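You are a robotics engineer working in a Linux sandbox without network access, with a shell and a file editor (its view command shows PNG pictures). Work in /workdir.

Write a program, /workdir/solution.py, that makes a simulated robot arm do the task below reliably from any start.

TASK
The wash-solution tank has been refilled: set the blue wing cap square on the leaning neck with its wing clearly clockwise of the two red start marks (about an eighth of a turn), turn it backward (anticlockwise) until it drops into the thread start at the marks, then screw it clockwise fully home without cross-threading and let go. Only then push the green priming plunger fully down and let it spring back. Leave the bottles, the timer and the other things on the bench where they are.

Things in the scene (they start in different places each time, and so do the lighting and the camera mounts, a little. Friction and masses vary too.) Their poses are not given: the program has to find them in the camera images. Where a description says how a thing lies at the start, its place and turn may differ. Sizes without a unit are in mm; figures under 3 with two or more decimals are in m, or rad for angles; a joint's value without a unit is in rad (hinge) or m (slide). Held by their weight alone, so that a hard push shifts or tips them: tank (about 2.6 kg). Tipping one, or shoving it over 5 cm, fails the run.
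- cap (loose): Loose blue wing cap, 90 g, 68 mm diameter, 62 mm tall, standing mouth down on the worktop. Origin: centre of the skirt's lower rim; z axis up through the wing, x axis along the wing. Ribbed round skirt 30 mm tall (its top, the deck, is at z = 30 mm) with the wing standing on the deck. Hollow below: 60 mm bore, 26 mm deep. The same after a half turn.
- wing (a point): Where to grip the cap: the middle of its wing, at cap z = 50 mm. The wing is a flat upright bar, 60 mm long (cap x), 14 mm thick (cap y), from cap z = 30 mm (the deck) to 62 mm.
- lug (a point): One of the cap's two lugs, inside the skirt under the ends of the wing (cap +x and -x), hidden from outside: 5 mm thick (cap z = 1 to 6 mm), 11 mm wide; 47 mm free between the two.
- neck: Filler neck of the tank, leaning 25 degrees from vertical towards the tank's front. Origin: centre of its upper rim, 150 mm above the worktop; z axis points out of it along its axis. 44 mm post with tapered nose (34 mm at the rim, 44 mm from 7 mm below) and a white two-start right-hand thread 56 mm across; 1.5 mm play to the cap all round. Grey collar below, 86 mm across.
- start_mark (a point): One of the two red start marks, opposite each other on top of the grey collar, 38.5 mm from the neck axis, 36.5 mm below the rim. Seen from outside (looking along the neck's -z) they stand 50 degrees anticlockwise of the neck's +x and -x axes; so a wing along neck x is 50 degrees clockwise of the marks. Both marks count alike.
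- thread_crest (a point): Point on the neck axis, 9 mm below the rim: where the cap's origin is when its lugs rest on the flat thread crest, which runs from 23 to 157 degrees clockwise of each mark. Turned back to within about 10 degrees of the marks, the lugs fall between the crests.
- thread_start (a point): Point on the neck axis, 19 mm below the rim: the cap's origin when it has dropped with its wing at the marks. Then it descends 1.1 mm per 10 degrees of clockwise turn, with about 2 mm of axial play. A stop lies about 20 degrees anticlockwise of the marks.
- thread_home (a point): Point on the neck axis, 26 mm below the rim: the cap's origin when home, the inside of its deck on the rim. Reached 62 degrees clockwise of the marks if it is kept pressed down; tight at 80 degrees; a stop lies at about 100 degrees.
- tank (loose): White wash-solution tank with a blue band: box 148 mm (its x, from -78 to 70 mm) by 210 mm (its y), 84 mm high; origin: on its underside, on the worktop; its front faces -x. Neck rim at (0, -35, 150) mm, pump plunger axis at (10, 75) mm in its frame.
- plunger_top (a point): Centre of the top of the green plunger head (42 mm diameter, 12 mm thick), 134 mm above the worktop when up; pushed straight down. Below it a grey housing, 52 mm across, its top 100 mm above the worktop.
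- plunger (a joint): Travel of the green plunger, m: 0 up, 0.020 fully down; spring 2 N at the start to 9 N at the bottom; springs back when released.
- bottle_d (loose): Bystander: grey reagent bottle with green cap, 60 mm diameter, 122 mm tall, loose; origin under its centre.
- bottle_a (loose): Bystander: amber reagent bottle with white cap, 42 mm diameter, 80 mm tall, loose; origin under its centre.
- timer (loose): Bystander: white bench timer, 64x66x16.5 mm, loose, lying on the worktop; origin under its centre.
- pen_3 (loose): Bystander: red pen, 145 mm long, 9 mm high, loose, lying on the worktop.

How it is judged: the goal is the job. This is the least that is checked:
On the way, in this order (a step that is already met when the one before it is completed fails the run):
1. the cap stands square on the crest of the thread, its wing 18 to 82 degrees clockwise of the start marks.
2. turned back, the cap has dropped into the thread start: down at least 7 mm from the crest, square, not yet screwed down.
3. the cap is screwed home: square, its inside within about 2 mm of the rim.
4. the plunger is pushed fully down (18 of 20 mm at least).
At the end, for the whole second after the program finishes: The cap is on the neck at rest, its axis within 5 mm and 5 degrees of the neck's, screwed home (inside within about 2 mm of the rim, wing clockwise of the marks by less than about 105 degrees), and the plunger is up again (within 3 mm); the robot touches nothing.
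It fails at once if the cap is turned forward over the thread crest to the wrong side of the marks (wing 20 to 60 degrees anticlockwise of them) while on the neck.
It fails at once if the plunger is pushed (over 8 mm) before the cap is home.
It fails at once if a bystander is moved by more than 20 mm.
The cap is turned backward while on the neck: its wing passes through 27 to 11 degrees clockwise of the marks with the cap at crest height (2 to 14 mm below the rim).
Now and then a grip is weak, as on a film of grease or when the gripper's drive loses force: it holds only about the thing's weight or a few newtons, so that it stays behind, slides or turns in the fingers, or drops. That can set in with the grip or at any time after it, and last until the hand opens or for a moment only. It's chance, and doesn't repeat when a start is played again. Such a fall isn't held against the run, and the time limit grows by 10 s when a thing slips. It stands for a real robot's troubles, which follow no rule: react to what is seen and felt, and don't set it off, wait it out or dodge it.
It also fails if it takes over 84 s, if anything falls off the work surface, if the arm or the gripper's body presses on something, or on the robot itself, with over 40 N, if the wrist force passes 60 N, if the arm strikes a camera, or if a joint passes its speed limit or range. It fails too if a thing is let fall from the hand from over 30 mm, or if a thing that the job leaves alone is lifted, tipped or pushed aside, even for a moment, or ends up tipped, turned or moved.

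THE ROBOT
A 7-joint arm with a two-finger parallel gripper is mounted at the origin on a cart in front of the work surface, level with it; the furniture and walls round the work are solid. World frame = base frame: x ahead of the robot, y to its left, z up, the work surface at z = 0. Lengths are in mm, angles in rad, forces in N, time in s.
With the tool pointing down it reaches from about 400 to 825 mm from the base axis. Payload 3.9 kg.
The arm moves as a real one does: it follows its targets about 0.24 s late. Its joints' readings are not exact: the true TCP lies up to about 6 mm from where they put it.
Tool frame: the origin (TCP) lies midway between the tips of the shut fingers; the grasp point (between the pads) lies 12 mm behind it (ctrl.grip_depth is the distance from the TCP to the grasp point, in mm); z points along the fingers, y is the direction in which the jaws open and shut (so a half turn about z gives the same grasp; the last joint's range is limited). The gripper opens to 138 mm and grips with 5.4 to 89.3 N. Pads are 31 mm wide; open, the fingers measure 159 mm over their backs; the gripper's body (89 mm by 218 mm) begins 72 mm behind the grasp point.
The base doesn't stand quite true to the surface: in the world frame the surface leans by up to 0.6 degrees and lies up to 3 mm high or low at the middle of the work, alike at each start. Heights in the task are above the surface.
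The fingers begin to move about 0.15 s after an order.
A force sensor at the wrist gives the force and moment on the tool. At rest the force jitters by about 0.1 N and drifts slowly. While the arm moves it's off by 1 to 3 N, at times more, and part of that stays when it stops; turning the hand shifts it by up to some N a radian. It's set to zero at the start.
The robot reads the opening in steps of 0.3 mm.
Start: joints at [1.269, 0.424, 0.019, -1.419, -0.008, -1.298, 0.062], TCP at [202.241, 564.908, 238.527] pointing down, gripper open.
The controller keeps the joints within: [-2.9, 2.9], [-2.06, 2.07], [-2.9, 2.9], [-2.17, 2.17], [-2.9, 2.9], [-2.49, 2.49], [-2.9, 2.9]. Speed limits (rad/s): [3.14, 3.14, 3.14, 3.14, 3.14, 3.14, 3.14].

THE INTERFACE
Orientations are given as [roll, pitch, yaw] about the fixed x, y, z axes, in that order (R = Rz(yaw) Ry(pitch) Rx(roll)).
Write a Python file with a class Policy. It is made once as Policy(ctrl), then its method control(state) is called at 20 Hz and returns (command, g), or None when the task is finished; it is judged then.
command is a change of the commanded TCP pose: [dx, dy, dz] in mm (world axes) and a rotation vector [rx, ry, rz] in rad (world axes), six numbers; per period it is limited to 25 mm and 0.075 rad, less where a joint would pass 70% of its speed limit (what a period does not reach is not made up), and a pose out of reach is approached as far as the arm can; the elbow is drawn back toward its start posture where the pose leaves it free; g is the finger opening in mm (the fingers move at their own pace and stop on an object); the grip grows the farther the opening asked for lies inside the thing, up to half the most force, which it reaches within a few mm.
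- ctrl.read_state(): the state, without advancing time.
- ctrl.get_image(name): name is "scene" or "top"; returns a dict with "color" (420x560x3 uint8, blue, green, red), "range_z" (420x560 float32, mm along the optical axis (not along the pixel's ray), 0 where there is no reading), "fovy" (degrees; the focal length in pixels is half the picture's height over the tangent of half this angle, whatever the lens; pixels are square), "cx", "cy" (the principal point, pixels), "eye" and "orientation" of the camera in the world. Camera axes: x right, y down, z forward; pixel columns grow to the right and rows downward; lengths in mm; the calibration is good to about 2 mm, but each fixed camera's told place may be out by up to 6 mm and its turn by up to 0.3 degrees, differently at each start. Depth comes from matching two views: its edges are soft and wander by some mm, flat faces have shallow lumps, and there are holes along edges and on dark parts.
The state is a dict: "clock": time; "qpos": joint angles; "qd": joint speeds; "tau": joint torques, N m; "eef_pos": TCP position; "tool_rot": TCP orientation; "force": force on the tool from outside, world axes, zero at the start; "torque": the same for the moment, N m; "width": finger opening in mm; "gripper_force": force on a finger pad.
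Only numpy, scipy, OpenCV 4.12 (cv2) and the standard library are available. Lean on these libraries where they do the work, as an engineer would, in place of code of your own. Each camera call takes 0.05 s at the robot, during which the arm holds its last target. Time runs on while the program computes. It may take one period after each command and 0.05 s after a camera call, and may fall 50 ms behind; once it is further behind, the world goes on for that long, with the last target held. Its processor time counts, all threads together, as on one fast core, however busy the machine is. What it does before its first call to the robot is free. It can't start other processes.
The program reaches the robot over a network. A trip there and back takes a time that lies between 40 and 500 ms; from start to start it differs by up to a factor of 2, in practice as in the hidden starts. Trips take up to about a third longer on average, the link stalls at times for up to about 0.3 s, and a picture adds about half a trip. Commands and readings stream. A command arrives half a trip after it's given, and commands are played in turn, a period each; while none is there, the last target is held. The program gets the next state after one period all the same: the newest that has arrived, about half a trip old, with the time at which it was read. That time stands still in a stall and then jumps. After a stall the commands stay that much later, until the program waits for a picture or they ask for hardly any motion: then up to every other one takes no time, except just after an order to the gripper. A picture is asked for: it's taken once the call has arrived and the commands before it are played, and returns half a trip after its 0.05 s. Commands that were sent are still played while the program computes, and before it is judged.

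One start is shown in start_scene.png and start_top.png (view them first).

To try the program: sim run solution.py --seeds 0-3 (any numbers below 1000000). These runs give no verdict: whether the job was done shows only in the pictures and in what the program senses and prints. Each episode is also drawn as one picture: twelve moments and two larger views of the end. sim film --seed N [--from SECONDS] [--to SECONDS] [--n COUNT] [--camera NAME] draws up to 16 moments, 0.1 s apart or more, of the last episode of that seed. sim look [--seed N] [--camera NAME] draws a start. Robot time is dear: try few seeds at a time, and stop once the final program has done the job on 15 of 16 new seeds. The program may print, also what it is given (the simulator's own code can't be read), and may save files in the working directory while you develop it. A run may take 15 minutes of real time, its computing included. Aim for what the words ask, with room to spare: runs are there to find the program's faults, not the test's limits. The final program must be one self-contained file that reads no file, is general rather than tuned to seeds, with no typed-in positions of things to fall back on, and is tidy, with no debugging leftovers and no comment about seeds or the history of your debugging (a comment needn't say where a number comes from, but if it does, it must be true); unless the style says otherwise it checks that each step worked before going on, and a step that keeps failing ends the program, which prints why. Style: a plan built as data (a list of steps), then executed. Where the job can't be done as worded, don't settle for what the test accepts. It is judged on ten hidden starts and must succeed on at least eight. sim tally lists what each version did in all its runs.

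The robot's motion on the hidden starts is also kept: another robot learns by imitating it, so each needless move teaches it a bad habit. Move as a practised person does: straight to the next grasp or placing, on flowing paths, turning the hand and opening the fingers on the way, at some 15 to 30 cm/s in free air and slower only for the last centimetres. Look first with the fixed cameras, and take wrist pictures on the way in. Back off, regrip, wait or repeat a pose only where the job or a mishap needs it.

```bash
cd /workdir; ls -la; sim --help; sim run --help; nproc; python3 -V
```

View /workdir/start_scene.png

View /workdir/start_top.png

```text
total 764
drwxr-xr-x  3 agent agent   4096 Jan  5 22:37 .
drwxr-xr-x 23 root  root    4096 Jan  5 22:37 ..
drwxr-xr-x  2 agent agent   4096 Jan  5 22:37 pics
-rw-r--r--  1 agent agent 355394 Jan  1  1970 start_scene.png
-rw-r--r--  1 agent agent 413154 Jan  1  1970 start_top.png
usage: sim [-h] {run,look,film,tally} ...

positional arguments:
  {run,look,film,tally}

options:
  -h, --help            show this help message and exit
usage: sim run [-h] [--seeds SEEDS] [--film] program

positional arguments:
  program

options:
  -h, --help     show this help message and exit
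  --seeds SEEDS
  --film
4
Python 3.13.15
```

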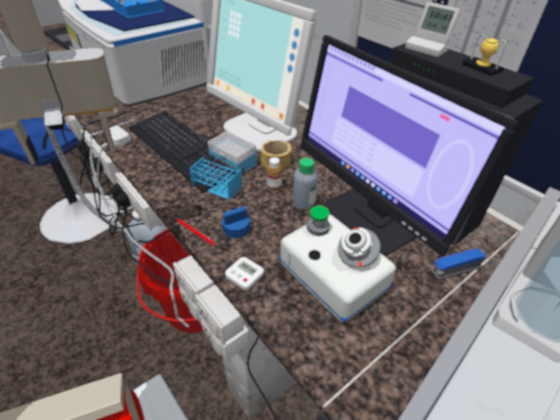

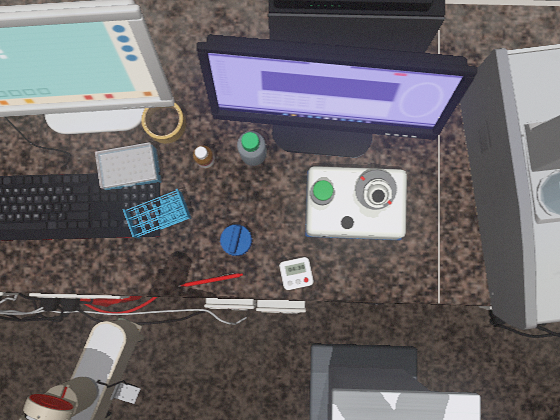

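```bash
cd /workdir; sim look --help; sim film --help; sim tally --help; ls pics; mkdir -p data; cat > grab.py <<'E'
import numpy as np, pickle, os, time
class Policy:
    def __init__(s, ctrl):
        s.c=ctrl
        print([a for a in dir(ctrl) if not a.startswith('_')], ctrl.grip_depth)
        st=ctrl.read_state(); print(st)
        d={'st':st}
        for k in range(3):
          for n in ('top','scene'):
            d[n+str(k)]=ctrl.get_image(n); print(ctrl.read_state()['clock'])
        for n in ('top','scene'): print({k:v for k,v in d[n+'0'].items() if k not in('color','range_z')})
        pickle.dump(d,open('data/g_%d.pkl'%time.time_ns(),'wb'))
    def control(s,st): return None
E
time sim run grab.py --seeds 0-1; ls data pics
```

```text
usage: sim look [-h] [--seed SEED] [--camera CAMERA]

options:
  -h, --help       show this help message and exit
  --seed SEED
  --camera CAMERA
usage: sim film [-h] [--seed SEED] [--from START] [--to STOP] [--n N]
                [--camera CAMERA]

options:
  -h, --help       show this help message and exit
  --seed SEED
  --from START
  --to STOP
  --n N
  --camera CAMERA
usage: sim tally [-h] [program]

positional arguments:
  program

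options:
  -h, --help  show this help message and exit
seed 0: ran (4.17 s)
  peaks (forces smoothed over 0.04 s; joint_speed as a share of its limit): {'wrist_N': 0.18, 'joint_speed': 0.0}
  printed:
    ['MotionError', 'get_image', 'grip_depth', 'read_state'] 11.5
    {'clock': 0.0, 'qpos': array([ 1.26385633,  0.42435594,  0.02606294, -1.41976346, -0.00534239,
           -1.2941051 ,  0.06609681]), 'qd': array([ 0.00010059, -0.00148588, -0.00018873,  0.0011447 ,  0.00189104,
            0.00309917,  0.00050438]), 'tau': array([ -0.38522103, -42.49077005,  -0.86156184,  19.4011104 ,
            -0.87083606,  -0.07425682,   0.05838262]), 'eef_pos': array([201.04144884, 566.87088529, 238.03897833]), 'tool_rot': array([-3.13578745e+00, -3.13070170e-03,  1.22293426e+00]), 'force': array([0., 0., 0.]), 'torque': array([-0.00231423, -0.00149693, -0.00348097]), 'gripper_force': 0.0, 'width': 137.70000000000002}
    0.325
    0.775
    1.2583
    1.7167
    2.2
    2.6917
    {'fovy': 36.265044221428724, 'cx': 280.96456970763296, 'cy': 208.50695563285558, 'eye': array([ 384.18442536,  286.07412781, 1417.57375906]), 'orientation': array([-3.02302760e+00,  1.76289063e-03, -1.56813773e+00])}
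    {'fovy': 56.15086950034601, 'cx': 278.689779647943, 'cy': 210.4449996849998, 'eye': array([ 102.58880208, -229.83921822,  702.23567444]), 'orientation': array([-2.31880498,  0.0216946 , -0.71831843])}
seed 1: ran (3.36 s)
  peaks (forces smoothed over 0.04 s; joint_speed as a share of its limit): {'wrist_N': 0.18, 'joint_speed': 0.0}
  printed:
    ['MotionError', 'get_image', 'grip_depth', 'read_state'] 11.5
    {'clock': 0.0, 'qpos': array([ 1.26385951,  0.42435885,  0.02605851, -1.41976663, -0.0053415 ,
           -1.2940967 ,  0.06609052]), 'qd': array([ 0.00035873, -0.0008303 ,  0.0031792 ,  0.00267184,  0.00211262,
            0.00175923,  0.00101013]), 'tau': array([ -0.37671895, -42.42750652,  -0.83114875,  19.47641857,
            -0.8144817 ,  -0.04995919,   0.05739209]), 'eef_pos': array([201.04195482, 566.87194486, 238.03611889]), 'tool_rot': array([-3.13578820e+00, -3.13307574e-03,  1.22293943e+00]), 'force': array([0., 0., 0.]), 'torque': array([ 0.00343505, -0.00785925,  0.00232524]), 'gripper_force': 0.0, 'width': 137.70000000000002}
    0.2333
    0.5417
    0.9083
    1.2417
    1.6333
    1.9583
    {'fovy': 36.265044221428724, 'cx': 280.96456970763296, 'cy': 208.50695563285558, 'eye': array([ 383.99475   ,  275.39986647, 1413.04970239]), 'orientation': array([-3.04761529e+00, -1.15221089e-03, -1.59007126e+00])}
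    {'fovy': 56.15086950034601, 'cx': 278.689779647943, 'cy': 210.4449996849998, 'eye': array([ 118.7389845 , -211.4644028 ,  705.09380717]), 'orientation': array([-2.30952369e+00, -5.43194221e-04, -7.15846279e-01])}
2 run
data:
g_1799188663559367992.pkl
g_1799188663863861176.pkl

pics:

real	0m6.848s
user	0m0.023s
sys	0m0.000s
```

```bash
cd /workdir; sim run grab.py --seeds 2-13 | grep -E "^seed|0\.[0-9]+$"|head -40; i=0; for f in $(ls data/g_*|sort); do mv $f data/s$i.pkl; i=$((i+1)); done; ls data pics; python3 -c "import matplotlib" ; cat > v.py <<'E'
import pickle,cv2,numpy as np
D=[pickle.load(open(f'data/s{i}.pkl','rb')) for i in range(14)]
for n in('top','scene'):
    im=[d[n+'0']['color'][100:340,140:460] for d in D[:12]]
    im=np.vstack([np.hstack(im[i*4:i*4+4]) for i in range(3)])
    cv2.imwrite(f'm_{n}.png',cv2.resize(im,None,fx=1.5,fy=1.5))
for d in D: print(d['top0']['eye'],d['scene0']['eye'])
E
python3 v.py
```

View /workdir/m_top.png

View /workdir/m_scene.png

```text
seed 2: ran (3.4 s)
    0.2417
    0.5833
    0.9333
seed 3: ran (3.14 s)
    0.2167
    0.5417
    0.85
seed 4: ran (3.5 s)
    0.2583
    0.625
seed 5: ran (3.95 s)
    0.4667
    0.875
seed 6: ran (3.89 s)
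    0.2833
    0.6667
seed 7: ran (4.15 s)
    0.3083
    0.775
seed 8: ran (4.22 s)
    0.35
    0.8083
seed 9: ran (4.05 s)
    0.3083
    0.725
seed 10: ran (3.9 s)
    0.3083
    0.7
seed 11: ran (3.95 s)
    0.3
    0.7083
seed 12: ran (3.41 s)
    0.25
    0.6
    0.9667
seed 13: ran (3.97 s)
    0.2583
    0.7417
data:
s0.pkl
s1.pkl
s10.pkl
s11.pkl
s12.pkl
s13.pkl
s2.pkl
s3.pkl
s4.pkl
s5.pkl
s6.pkl
s7.pkl
s8.pkl
s9.pkl

pics:
[ 383.99475     275.39986647 1413.04970239] [ 118.7389845  -211.4644028   705.09380717]
[ 384.18442536  286.07412781 1417.57375906] [ 102.58880208 -229.83921822  702.23567444]
[ 385.33699339  267.36295393 1436.81743174] [ 107.37921199 -218.5098187   715.16964727]
[ 370.04863599  267.7708486  1441.78645077] [  97.8589423  -230.17028048  710.7911359 ]
[ 386.21054016  273.61891185 1409.65763691] [ 113.78022314 -207.741919    726.72546974]
[ 360.40323672  273.69496891 1439.47180697] [ 109.48138665 -202.18431112  703.65516334]
[ 368.17652914  254.96807443 1440.36091099] [ 120.12229631 -202.05890373  727.81931179]
[ 385.33938106  284.33729797 1409.81335155] [  88.6817844  -223.15962685  699.10821367]
[ 359.33648597  280.17778501 1431.34310165] [  87.56459841 -210.45068852  722.3474749 ]
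[ 358.02558713  268.9150634  1436.68249132] [  99.12147638 -197.66538273  702.89948992]
[ 372.98626503  269.95801219 1443.3129929 ] [  89.43297754 -208.68010853  701.0916172 ]
[ 361.53828725  272.32109625 1410.79935946] [  89.73382658 -206.17660529  723.14352022]
[ 364.97075795  265.94299508 1442.42440577] [ 118.75464134 -214.7543155   717.95983067]
[ 384.31314281  259.73281928 1419.56561076] [ 107.02749269 -211.83707928  704.44509048]
Traceback (most recent call last):
  File "<string>", line 1, in <module>
    import matplotlib
ModuleNotFoundError: No module named 'matplotlib'
```

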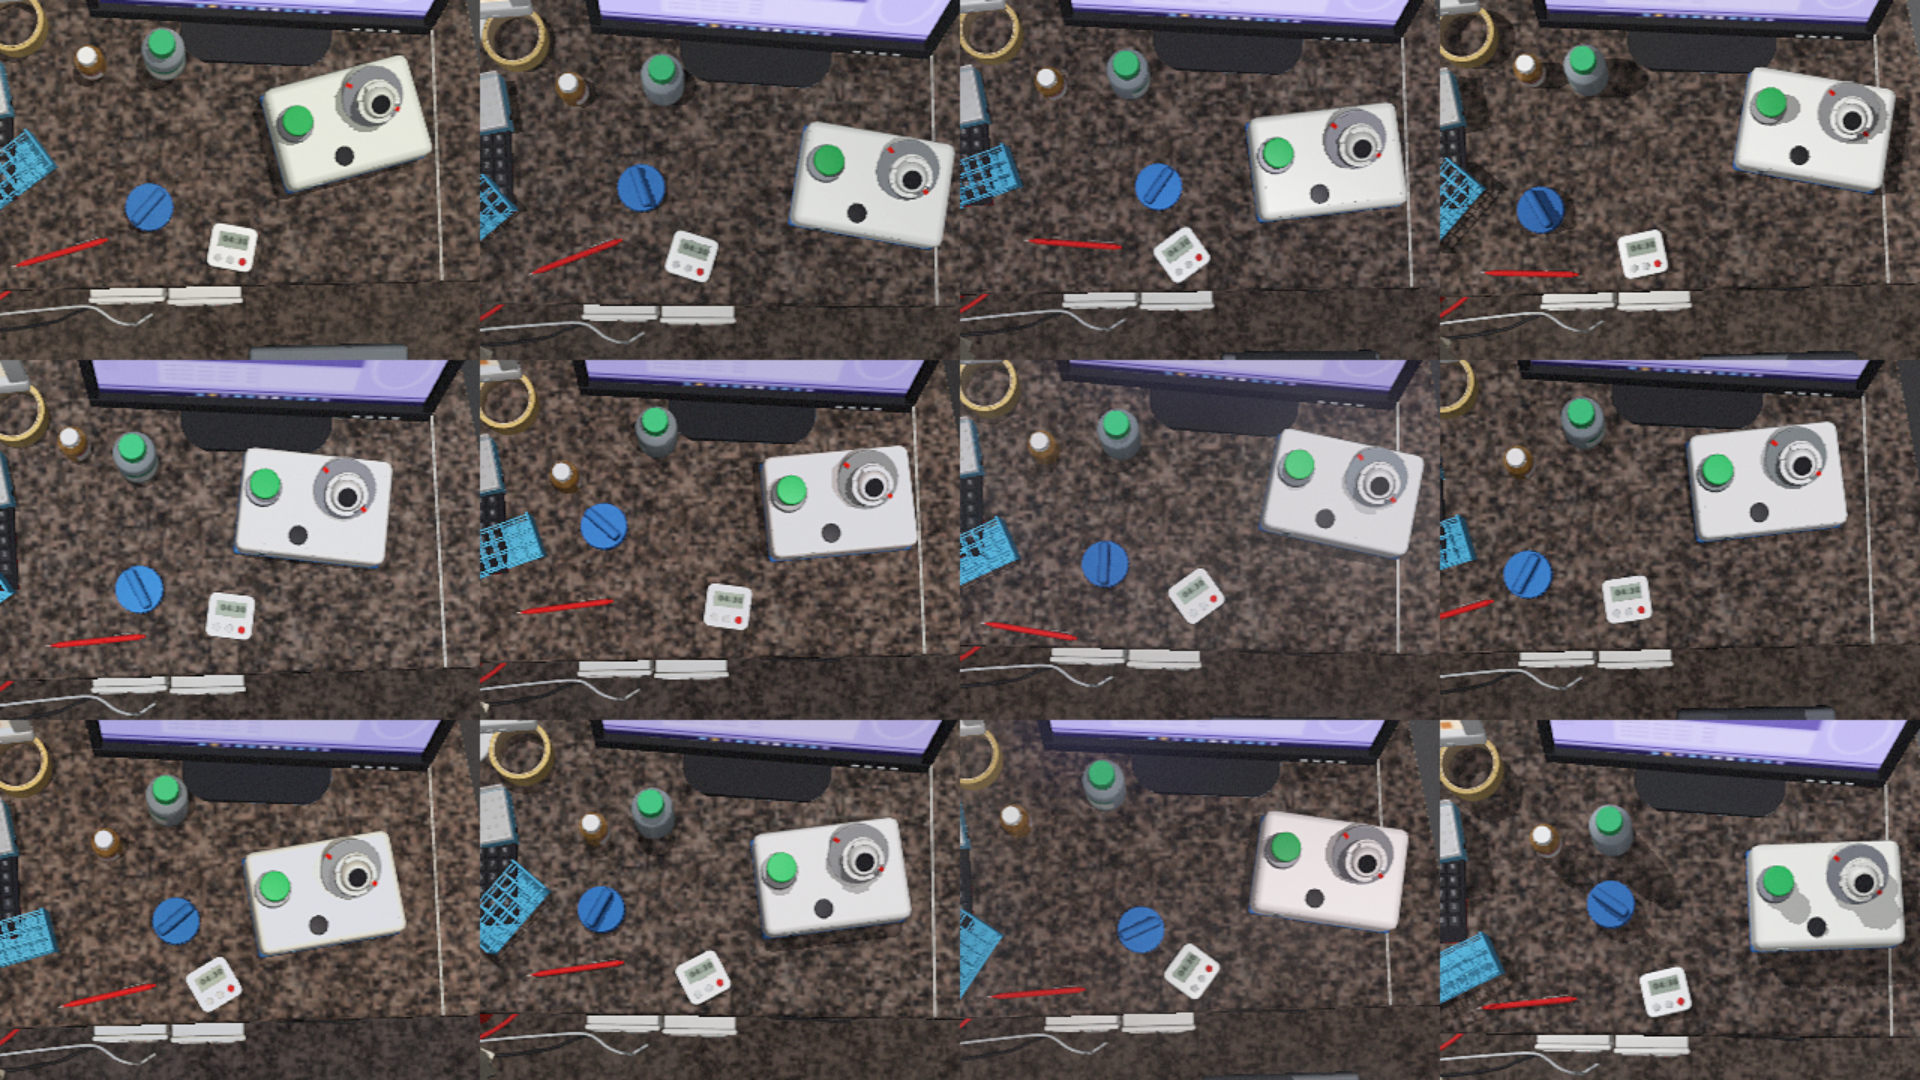

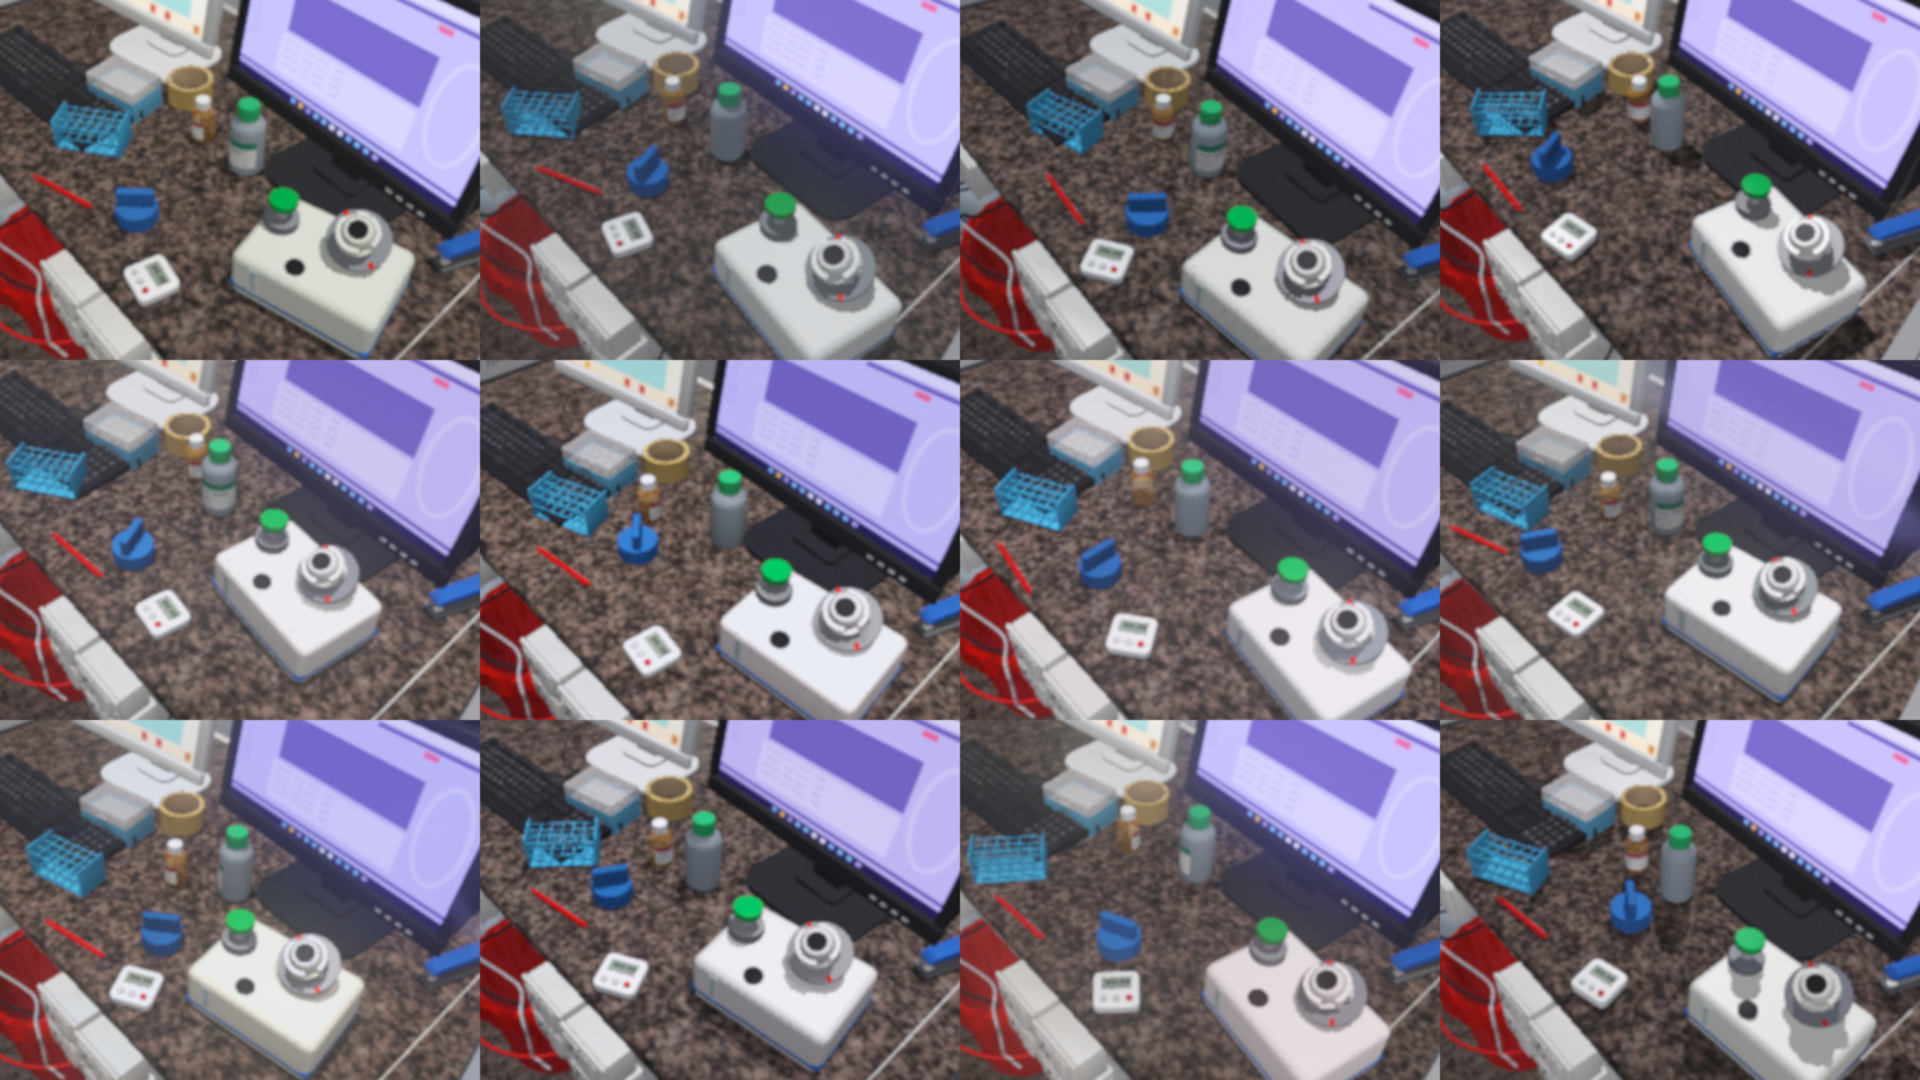

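```bash
cd /workdir; cat > u.py <<'E'
import pickle,cv2,numpy as np
from scipy.spatial.transform import Rotation as Rot
np.set_printoptions(precision=2,suppress=True,linewidth=200)
def load(i): return pickle.load(open(f'data/s{i}.pkl','rb'))
def cloud(im):
    z=im['range_z'];h,w=z.shape;f=h/2/np.tan(np.radians(im['fovy'])/2)
    u,v=np.meshgrid(np.arange(w),np.arange(h))
    P=np.dstack([(u-im['cx'])/f*z,(v-im['cy'])/f*z,z])
    return P@Rot.from_euler('xyz',im['orientation']).as_matrix().T+im['eye']
E
cat > v.py <<'E'
from u import *
d=load(0)
rows=[]
for n,sl in(('top',np.s_[120:280,210:440]),('scene',np.s_[190:350,200:430])):
    im=d[n+'0'];P=cloud(im)
    h=cv2.applyColorMap(np.clip((P[...,2]+10)*1.45,0,255).astype('u1'),cv2.COLORMAP_TURBO);h[im['range_z']==0]=0
    rows.append(np.hstack([im['color'][sl],h[sl]]))
    a,b=im['range_z'][sl],d[n+'1']['range_z'][sl];m=(a>0)&(b>0);print(np.percentile(abs(a-b)[m],[50,90,99]))
cv2.imwrite('a.png',cv2.resize(np.vstack(rows),None,fx=4,fy=4,interpolation=cv2.INTER_NEAREST))
# ortho
out=[]
for n in('top','scene'):
    im=d[n+'0'];P=cloud(im)[im['range_z']>0];o=np.zeros((900,1000,3),'u1')
    P=P[np.argsort(P[:,2])]
    c=cv2.applyColorMap(np.clip((P[:,2]+20)*.5,0,255).astype('u1'),cv2.COLORMAP_TURBO)[:,0]
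    for p,k in zip(P,c):
        cv2.circle(o,(int(700-p[1]),int(1000-p[0])),1,k.tolist(),-1)
    for g in range(0,1000,100): cv2.line(o,(g,0),(g,900),(255,255,255));cv2.line(o,(0,g),(1000,g),(255,255,255))
    out.append(o)
cv2.imwrite('b.png',np.hstack(out))
E
python3 v.py
```

View /workdir/a.png

View /workdir/b.png

```text
[ 3.36  8.7  16.5 ]
[ 1.87  5.02 13.94]
```

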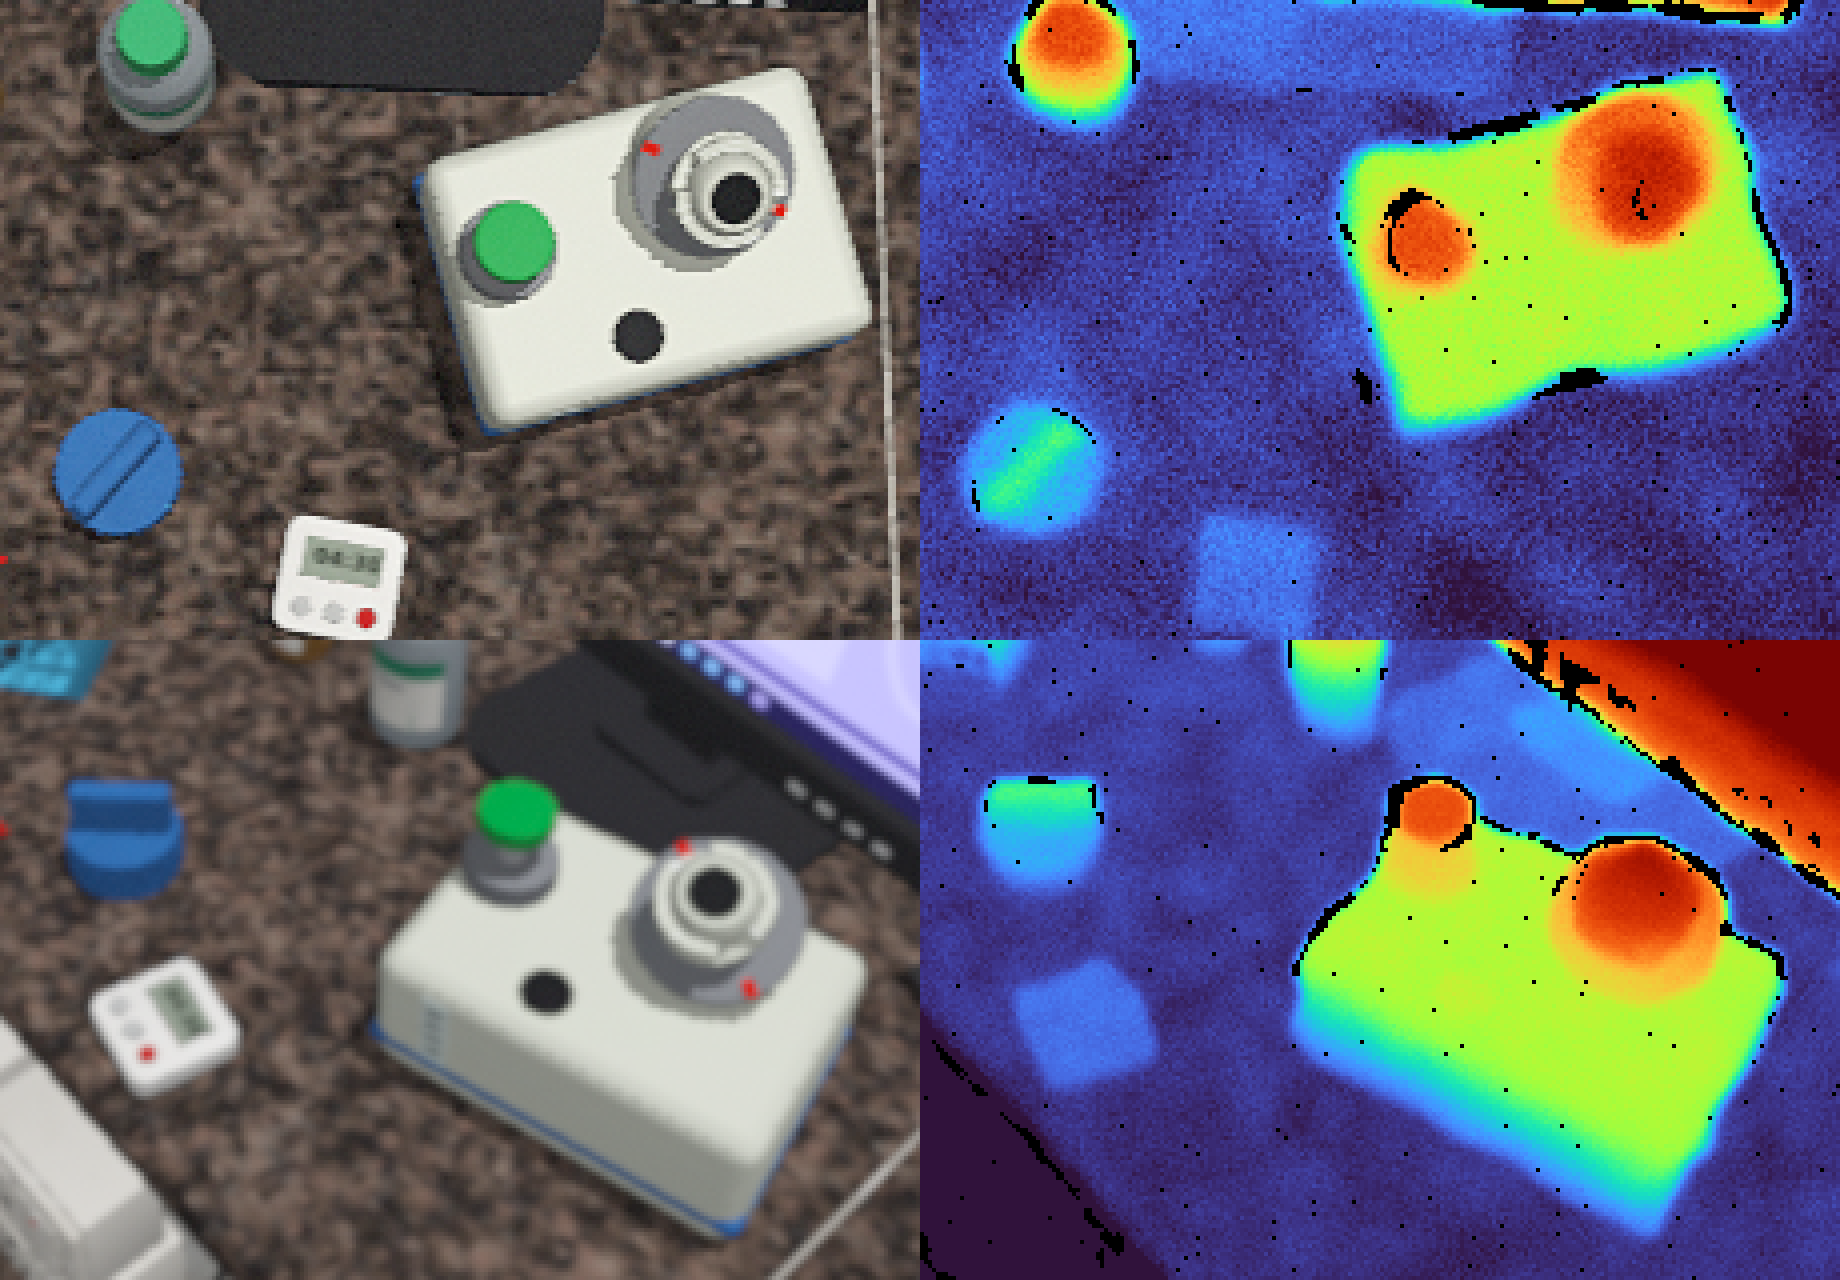

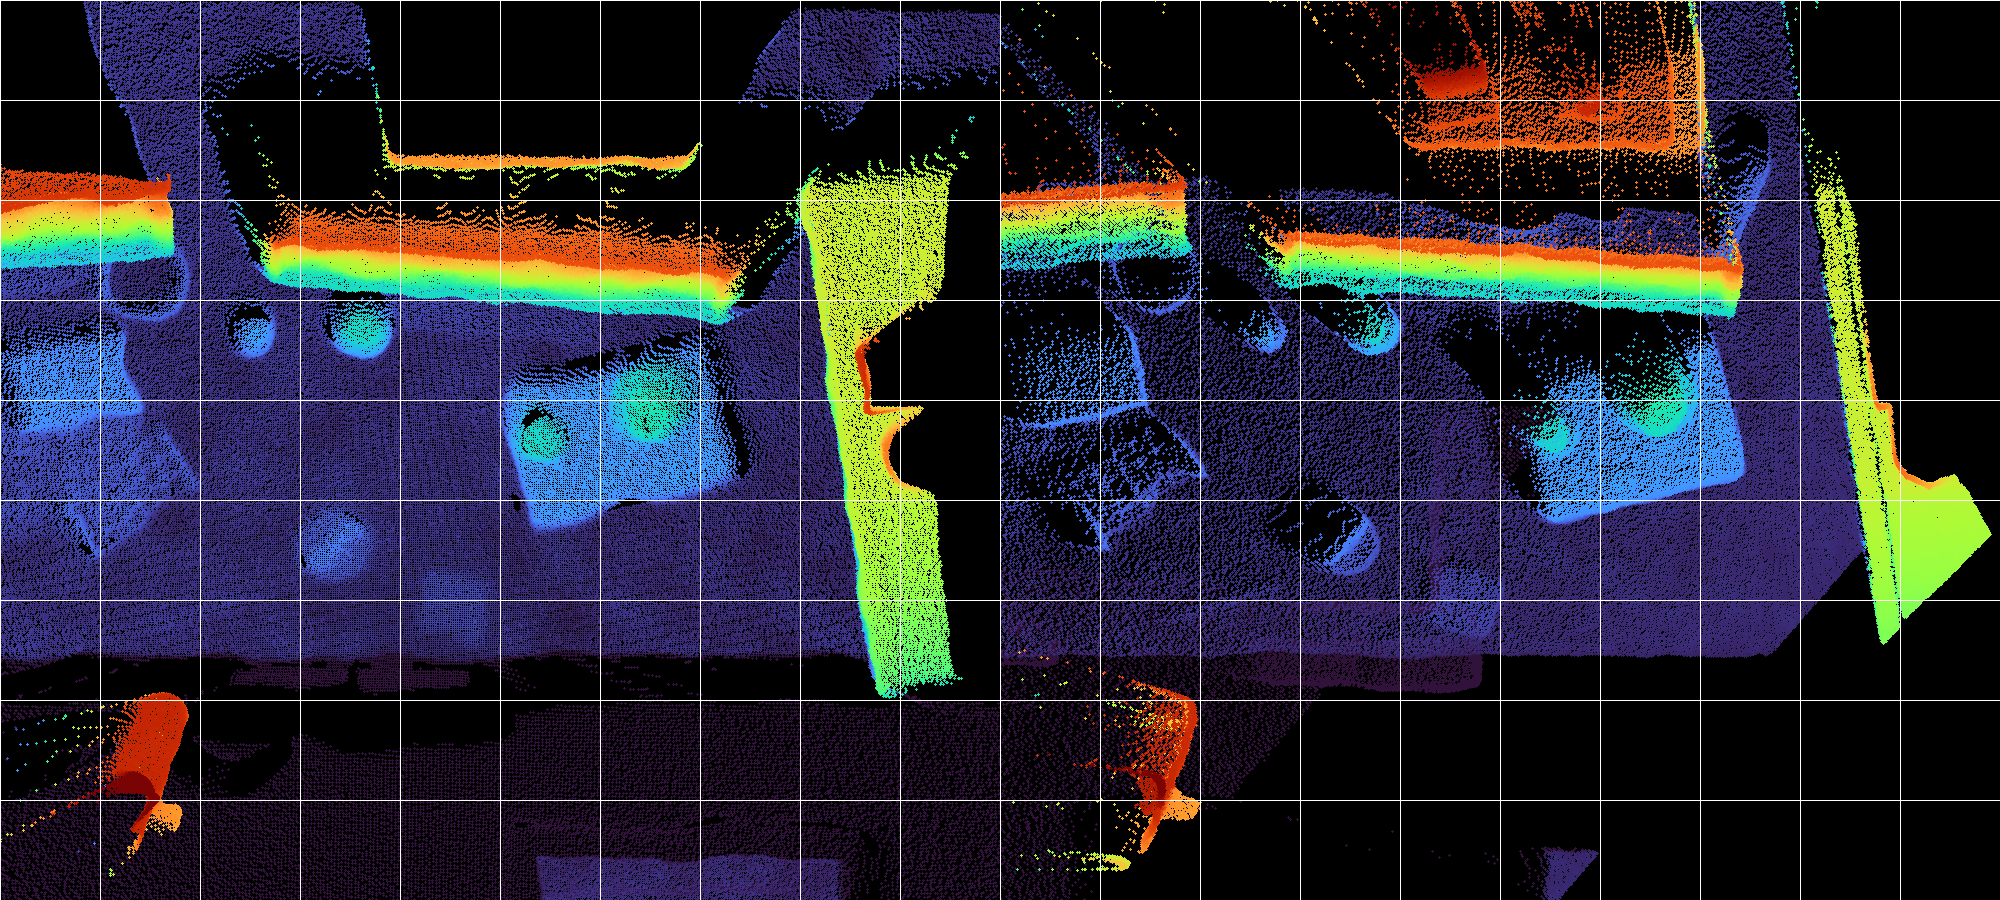

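```bash
cd /workdir; cat > per.py <<'E'
import cv2, numpy as np
from scipy import ndimage
from scipy.optimize import least_squares
from scipy.spatial.transform import Rotation as Rot
UP=np.array([0,0,1.])
def rz(a): return Rot.from_rotvec(a*UP)
NECK=np.array([0,-35,150.]);PL=np.array([10,75,134.]);LEAN=Rot.from_euler('y',-25,degrees=True)
class View:
    def __init__(s,im):
        s.bgr=im['color'].astype(np.float32); s.z=im['range_z']; h,w=s.z.shape
        s.f=h/2/np.tan(np.radians(im['fovy'])/2); s.c=np.array([im['cx'],im['cy']]); s.eye=np.array(im['eye'],float)
        s.R=Rot.from_euler('xyz',im['orientation']).as_matrix()
        s.hsv=cv2.cvtColor(im['color'],cv2.COLOR_BGR2HSV)
        uv=np.dstack(np.meshgrid(np.arange(w),np.arange(h)))
        s.P=s.eye+s.ray(uv)*s.z[...,None]; s.P[s.z==0]=np.nan
    def ray(s,uv):
        xy=(np.asarray(uv)-s.c)/s.f
        return xy@s.R[:,:2].T+s.R[:,2]
    def at(s,uv,z):
        r=s.ray(uv); return s.eye+r*((z-s.eye[2])/r[...,2:])
    def proj(s,P):
        q=(P-s.eye)@s.R; return q[...,:2]/q[...,2:]*s.f+s.c
    def blobs(s,mask,amin):
        n,lab,st,cen=cv2.connectedComponentsWithStats(mask.astype('u1'))
        return [(lab==i,cen[i]) for i in range(1,n) if st[i,4]>=amin]
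def feats(v):
    out=[]
    g=cv2.inRange(v.hsv,(55,110,60),(85,255,255))
    for m,c in v.blobs(g,80):
        p=np.nanmedian(v.P[m],0)
        if not 110<p[2]<160: continue
        near=(np.linalg.norm(v.P[...,:2]-p[:2],axis=2)<200)&(abs(v.P[...,2]-84)<12)&(v.hsv[...,1]<50)&(v.hsv[...,2]>130)
        ring=near&(np.linalg.norm(v.P[...,:2]-p[:2],axis=2)<60)
        out.append((ring.sum(),m,c,p,near))
    _,m,c,p,near=max(out,key=lambda o:o[0])
    top=max(v.blobs(near,100),key=lambda b:b[0].sum())[0]
    pl=v.at(c,128)
    d=np.linalg.norm(v.P[...,:2]-p[:2],axis=2)
    white=np.median(v.hsv[...,2][top])
    dark=v.hsv[...,2]<.5*white
    best=None
    for mm,cc in v.blobs(cv2.morphologyEx(dark.astype('u1'),cv2.MORPH_OPEN,np.ones((3,3))),50):
        if mm.sum()>500: continue
        q=np.nanmedian(v.P[mm],0)
        if abs(q[2]-148)<14 and abs(np.linalg.norm(q[:2]-p[:2])-110)<15: best=(cc,q,mm.sum())
    return c,best,np.nanmedian(v.P[top][:,2]),pl
if __name__=='__main__':
  from u import *
  for i in range(14):
    d=load(i)
    for n in('top','scene'):
        v=View(d[n+'0']);c,b,zt,pl=feats(v);nk=v.at(b[0],150);e=pl-nk
        yaw=np.arctan2(e[1],e[0])-np.arctan2(110,10)
        m=(abs(v.P[...,2])<14)&(v.P[...,0]>370)&(v.P[...,0]<660)&(v.P[...,1]>-100)&(v.P[...,1]<480)
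        Q=v.P[m][::5];A=np.c_[(Q[:,:2]-[520,200])/1000,np.ones(len(Q))];pf=least_squares(lambda x:A@x-Q[:,2],[0,0,0],loss='cauchy',f_scale=3).x
        red=v.bgr[...,2]-np.maximum(v.bgr[...,0],v.bgr[...,1]);r=[]
        for a in(50,230):
            mk=nk+(rz(yaw)*LEAN*rz(np.radians(a))).apply([38.5,0,-36.5]);uv=v.proj(mk);x,y=np.round(uv).astype(int)
            w=np.clip(red[y-5:y+6,x-5:x+6]-40,0,None);cm=np.array(ndimage.center_of_mass(w))[::-1]+[x-5,y-5];r+=list(cm-uv)
        print(i,n[:3],nk[:2],'len %.1f yaw %.1f ztop %.1f zn %.1f'%(np.linalg.norm(e[:2]),np.degrees(yaw),zt,b[1][2]),b[2],pl[:2],pf,np.array(r))
E
python3 per.py
```

```text
0 top [576.9   46.11] len 110.4 yaw 13.9 ztop 82.0 zn 146.2 121 [560.27 155.25] [12.31  6.89 -0.29] [-0.23 -0.33 -0.01 -0.12]
0 sce [582.48  37.36] len 112.0 yaw 12.5 ztop 81.8 zn 148.7 115 [568.19 148.42] [10.18  8.26 -0.94] [-0.87 -0.98  0.19 -0.3 ]
1 top [513.79  -2.34] len 110.0 yaw -9.8 ztop 86.1 zn 151.8 124 [542.19 103.92] [9.04 3.73 3.37] [-0.03 -0.32  0.21  0.01]
1 sce [510.1   -3.94] len 113.3 yaw -10.4 ztop 87.6 zn 153.7 127 [540.65 105.14] [4.11 7.47 6.74] [-0.24 -1.15  0.45  0.27]
2 top [532.89  19.08] len 111.3 yaw 6.1 ztop 87.9 zn 154.8 124 [531.08 130.41] [ 4.04 -2.37  5.72] [-0.22 -0.16  0.21  0.21]
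2 sce [530.75  25.22] len 111.4 yaw 5.7 ztop 81.2 zn 149.7 112 [529.78 136.57] [ 8.73  2.22 -1.46] [-0.12 -0.91  0.23 -0.15]
3 top [569.27   3.33] len 110.4 yaw -11.9 ztop 84.7 zn 146.0 116 [601.71 108.86] [4.79 4.91 0.45] [-0.04 -0.22 -0.22 -0.29]
3 sce [560.15   6.07] len 113.8 yaw -12.7 ztop 79.8 zn 146.4 88 [595.14 114.33] [10.01  9.61 -2.49] [-0.39 -1.5   0.15  0.2 ]
4 top [567.21  86.73] len 110.2 yaw -8.2 ztop 76.1 zn 144.2 118 [592.72 193.98] [ 2.84  4.85 -8.61] [-0.2  -0.27 -0.4  -0.16]
4 sce [571.66  86.26] len 114.3 yaw -8.8 ztop 84.3 zn 152.0 83 [599.3  197.12] [4.09 5.   0.98] [-0.53 -1.32  0.3   0.22]
5 top [568.09  24.88] len 110.6 yaw 3.9 ztop 76.3 zn 140.6 114 [570.67 135.48] [ 1.56  4.41 -8.14] [-0.36 -0.22 -0.1  -0.15]
5 sce [572.19  24.97] len 112.2 yaw 3.5 ztop 82.5 zn 149.6 116 [575.54 137.08] [ 7.13  2.13 -0.49] [-0.72 -1.12  0.23  0.05]
6 top [571.12 -14.29] len 110.9 yaw -11.1 ztop 77.2 zn 144.4 117 [602.19  92.15] [10.53  0.19 -6.59] [-0.2  -0.19  0.06 -0.05]
6 sce [573.63  -8.59] len 114.5 yaw -12.0 ztop 84.7 zn 152.4 111 [607.56 100.82] [9.01 3.97 1.69] [-0.41 -1.42  0.32  0.04]
7 top [586.69  53.39] len 110.9 yaw 5.2 ztop 90.0 zn 154.9 116 [586.66 164.3 ] [9.45 5.18 6.78] [-0.16 -0.39  0.01 -0.36]
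7 sce [580.59  52.71] len 112.9 yaw 3.8 ztop 80.4 zn 147.7 90 [583.29 165.58] [ 7.76  6.14 -2.31] [-0.93 -1.2   0.15 -0.05]
8 top [529.6   70.08] len 110.2 yaw 8.4 ztop 83.4 zn 148.8 111 [523.51 180.12] [ 6.64  4.88 -0.69] [ 0.01 -0.15  0.17  0.13]
8 sce [535.78  72.54] len 111.6 yaw 7.8 ztop 83.9 zn 151.1 84 [530.8  184.06] [13.5   2.91  0.81] [-0.42 -0.72  0.18  0.31]
9 top [556.37  58.87] len 110.2 yaw 7.6 ztop 84.0 zn 150.4 119 [551.78 169.01] [9.67 2.84 0.95] [-0.07 -0.35  0.2  -0.23]
9 sce [548.56  59.95] len 112.8 yaw 6.6 ztop 87.0 zn 153.5 113 [545.76 172.69] [7.89 8.61 5.28] [-0.88 -1.11  0.28  0.11]
10 top [537.15  -9.45] len 110.7 yaw -10.4 ztop 81.1 zn 143.5 124 [566.87  97.18] [ 1.73  7.4  -2.75] [-0.31 -0.36 -0.34 -0.24]
10 sce [540.87  -8.64] len 113.9 yaw -11.1 ztop 85.6 zn 153.8 120 [572.93 100.69] [5.79 8.19 3.35] [-0.35 -1.48  0.15  0.11]
11 top [537.24  -2.58] len 110.8 yaw 2.5 ztop 80.1 zn 147.0 126 [542.51 108.08] [-1.3   2.44 -4.12] [-0.48 -0.34 -0.07 -0.05]
11 sce [538.31  -3.15] len 111.8 yaw 1.6 ztop 81.2 zn 147.6 127 [545.3  108.41] [ 3.22  4.09 -2.17] [-0.41 -0.81  0.25 -0.19]
12 top [520.95  41.83] len 110.3 yaw 7.6 ztop 84.2 zn 151.5 115 [516.25 152.08] [6.02 8.12 2.69] [-0.15 -0.37  0.16 -0.27]
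12 sce [520.89  35.35] len 111.4 yaw 7.6 ztop 80.5 zn 147.4 118 [516.26 146.63] [10.72  2.47 -2.53] [-0.29 -0.95  0.21 -0.11]
13 top [582.12   0.22] len 110.9 yaw 3.9 ztop 86.0 zn 152.3 124 [584.65 111.07] [9.42 0.55 3.17] [-0.47 -0.3   0.05 -0.23]
13 sce [577.55   0.23] len 112.8 yaw 3.4 ztop 85.4 zn 152.3 116 [581.09 112.96] [11.61  2.72  2.4 ] [-0.55 -1.11  0.34  0.35]
```

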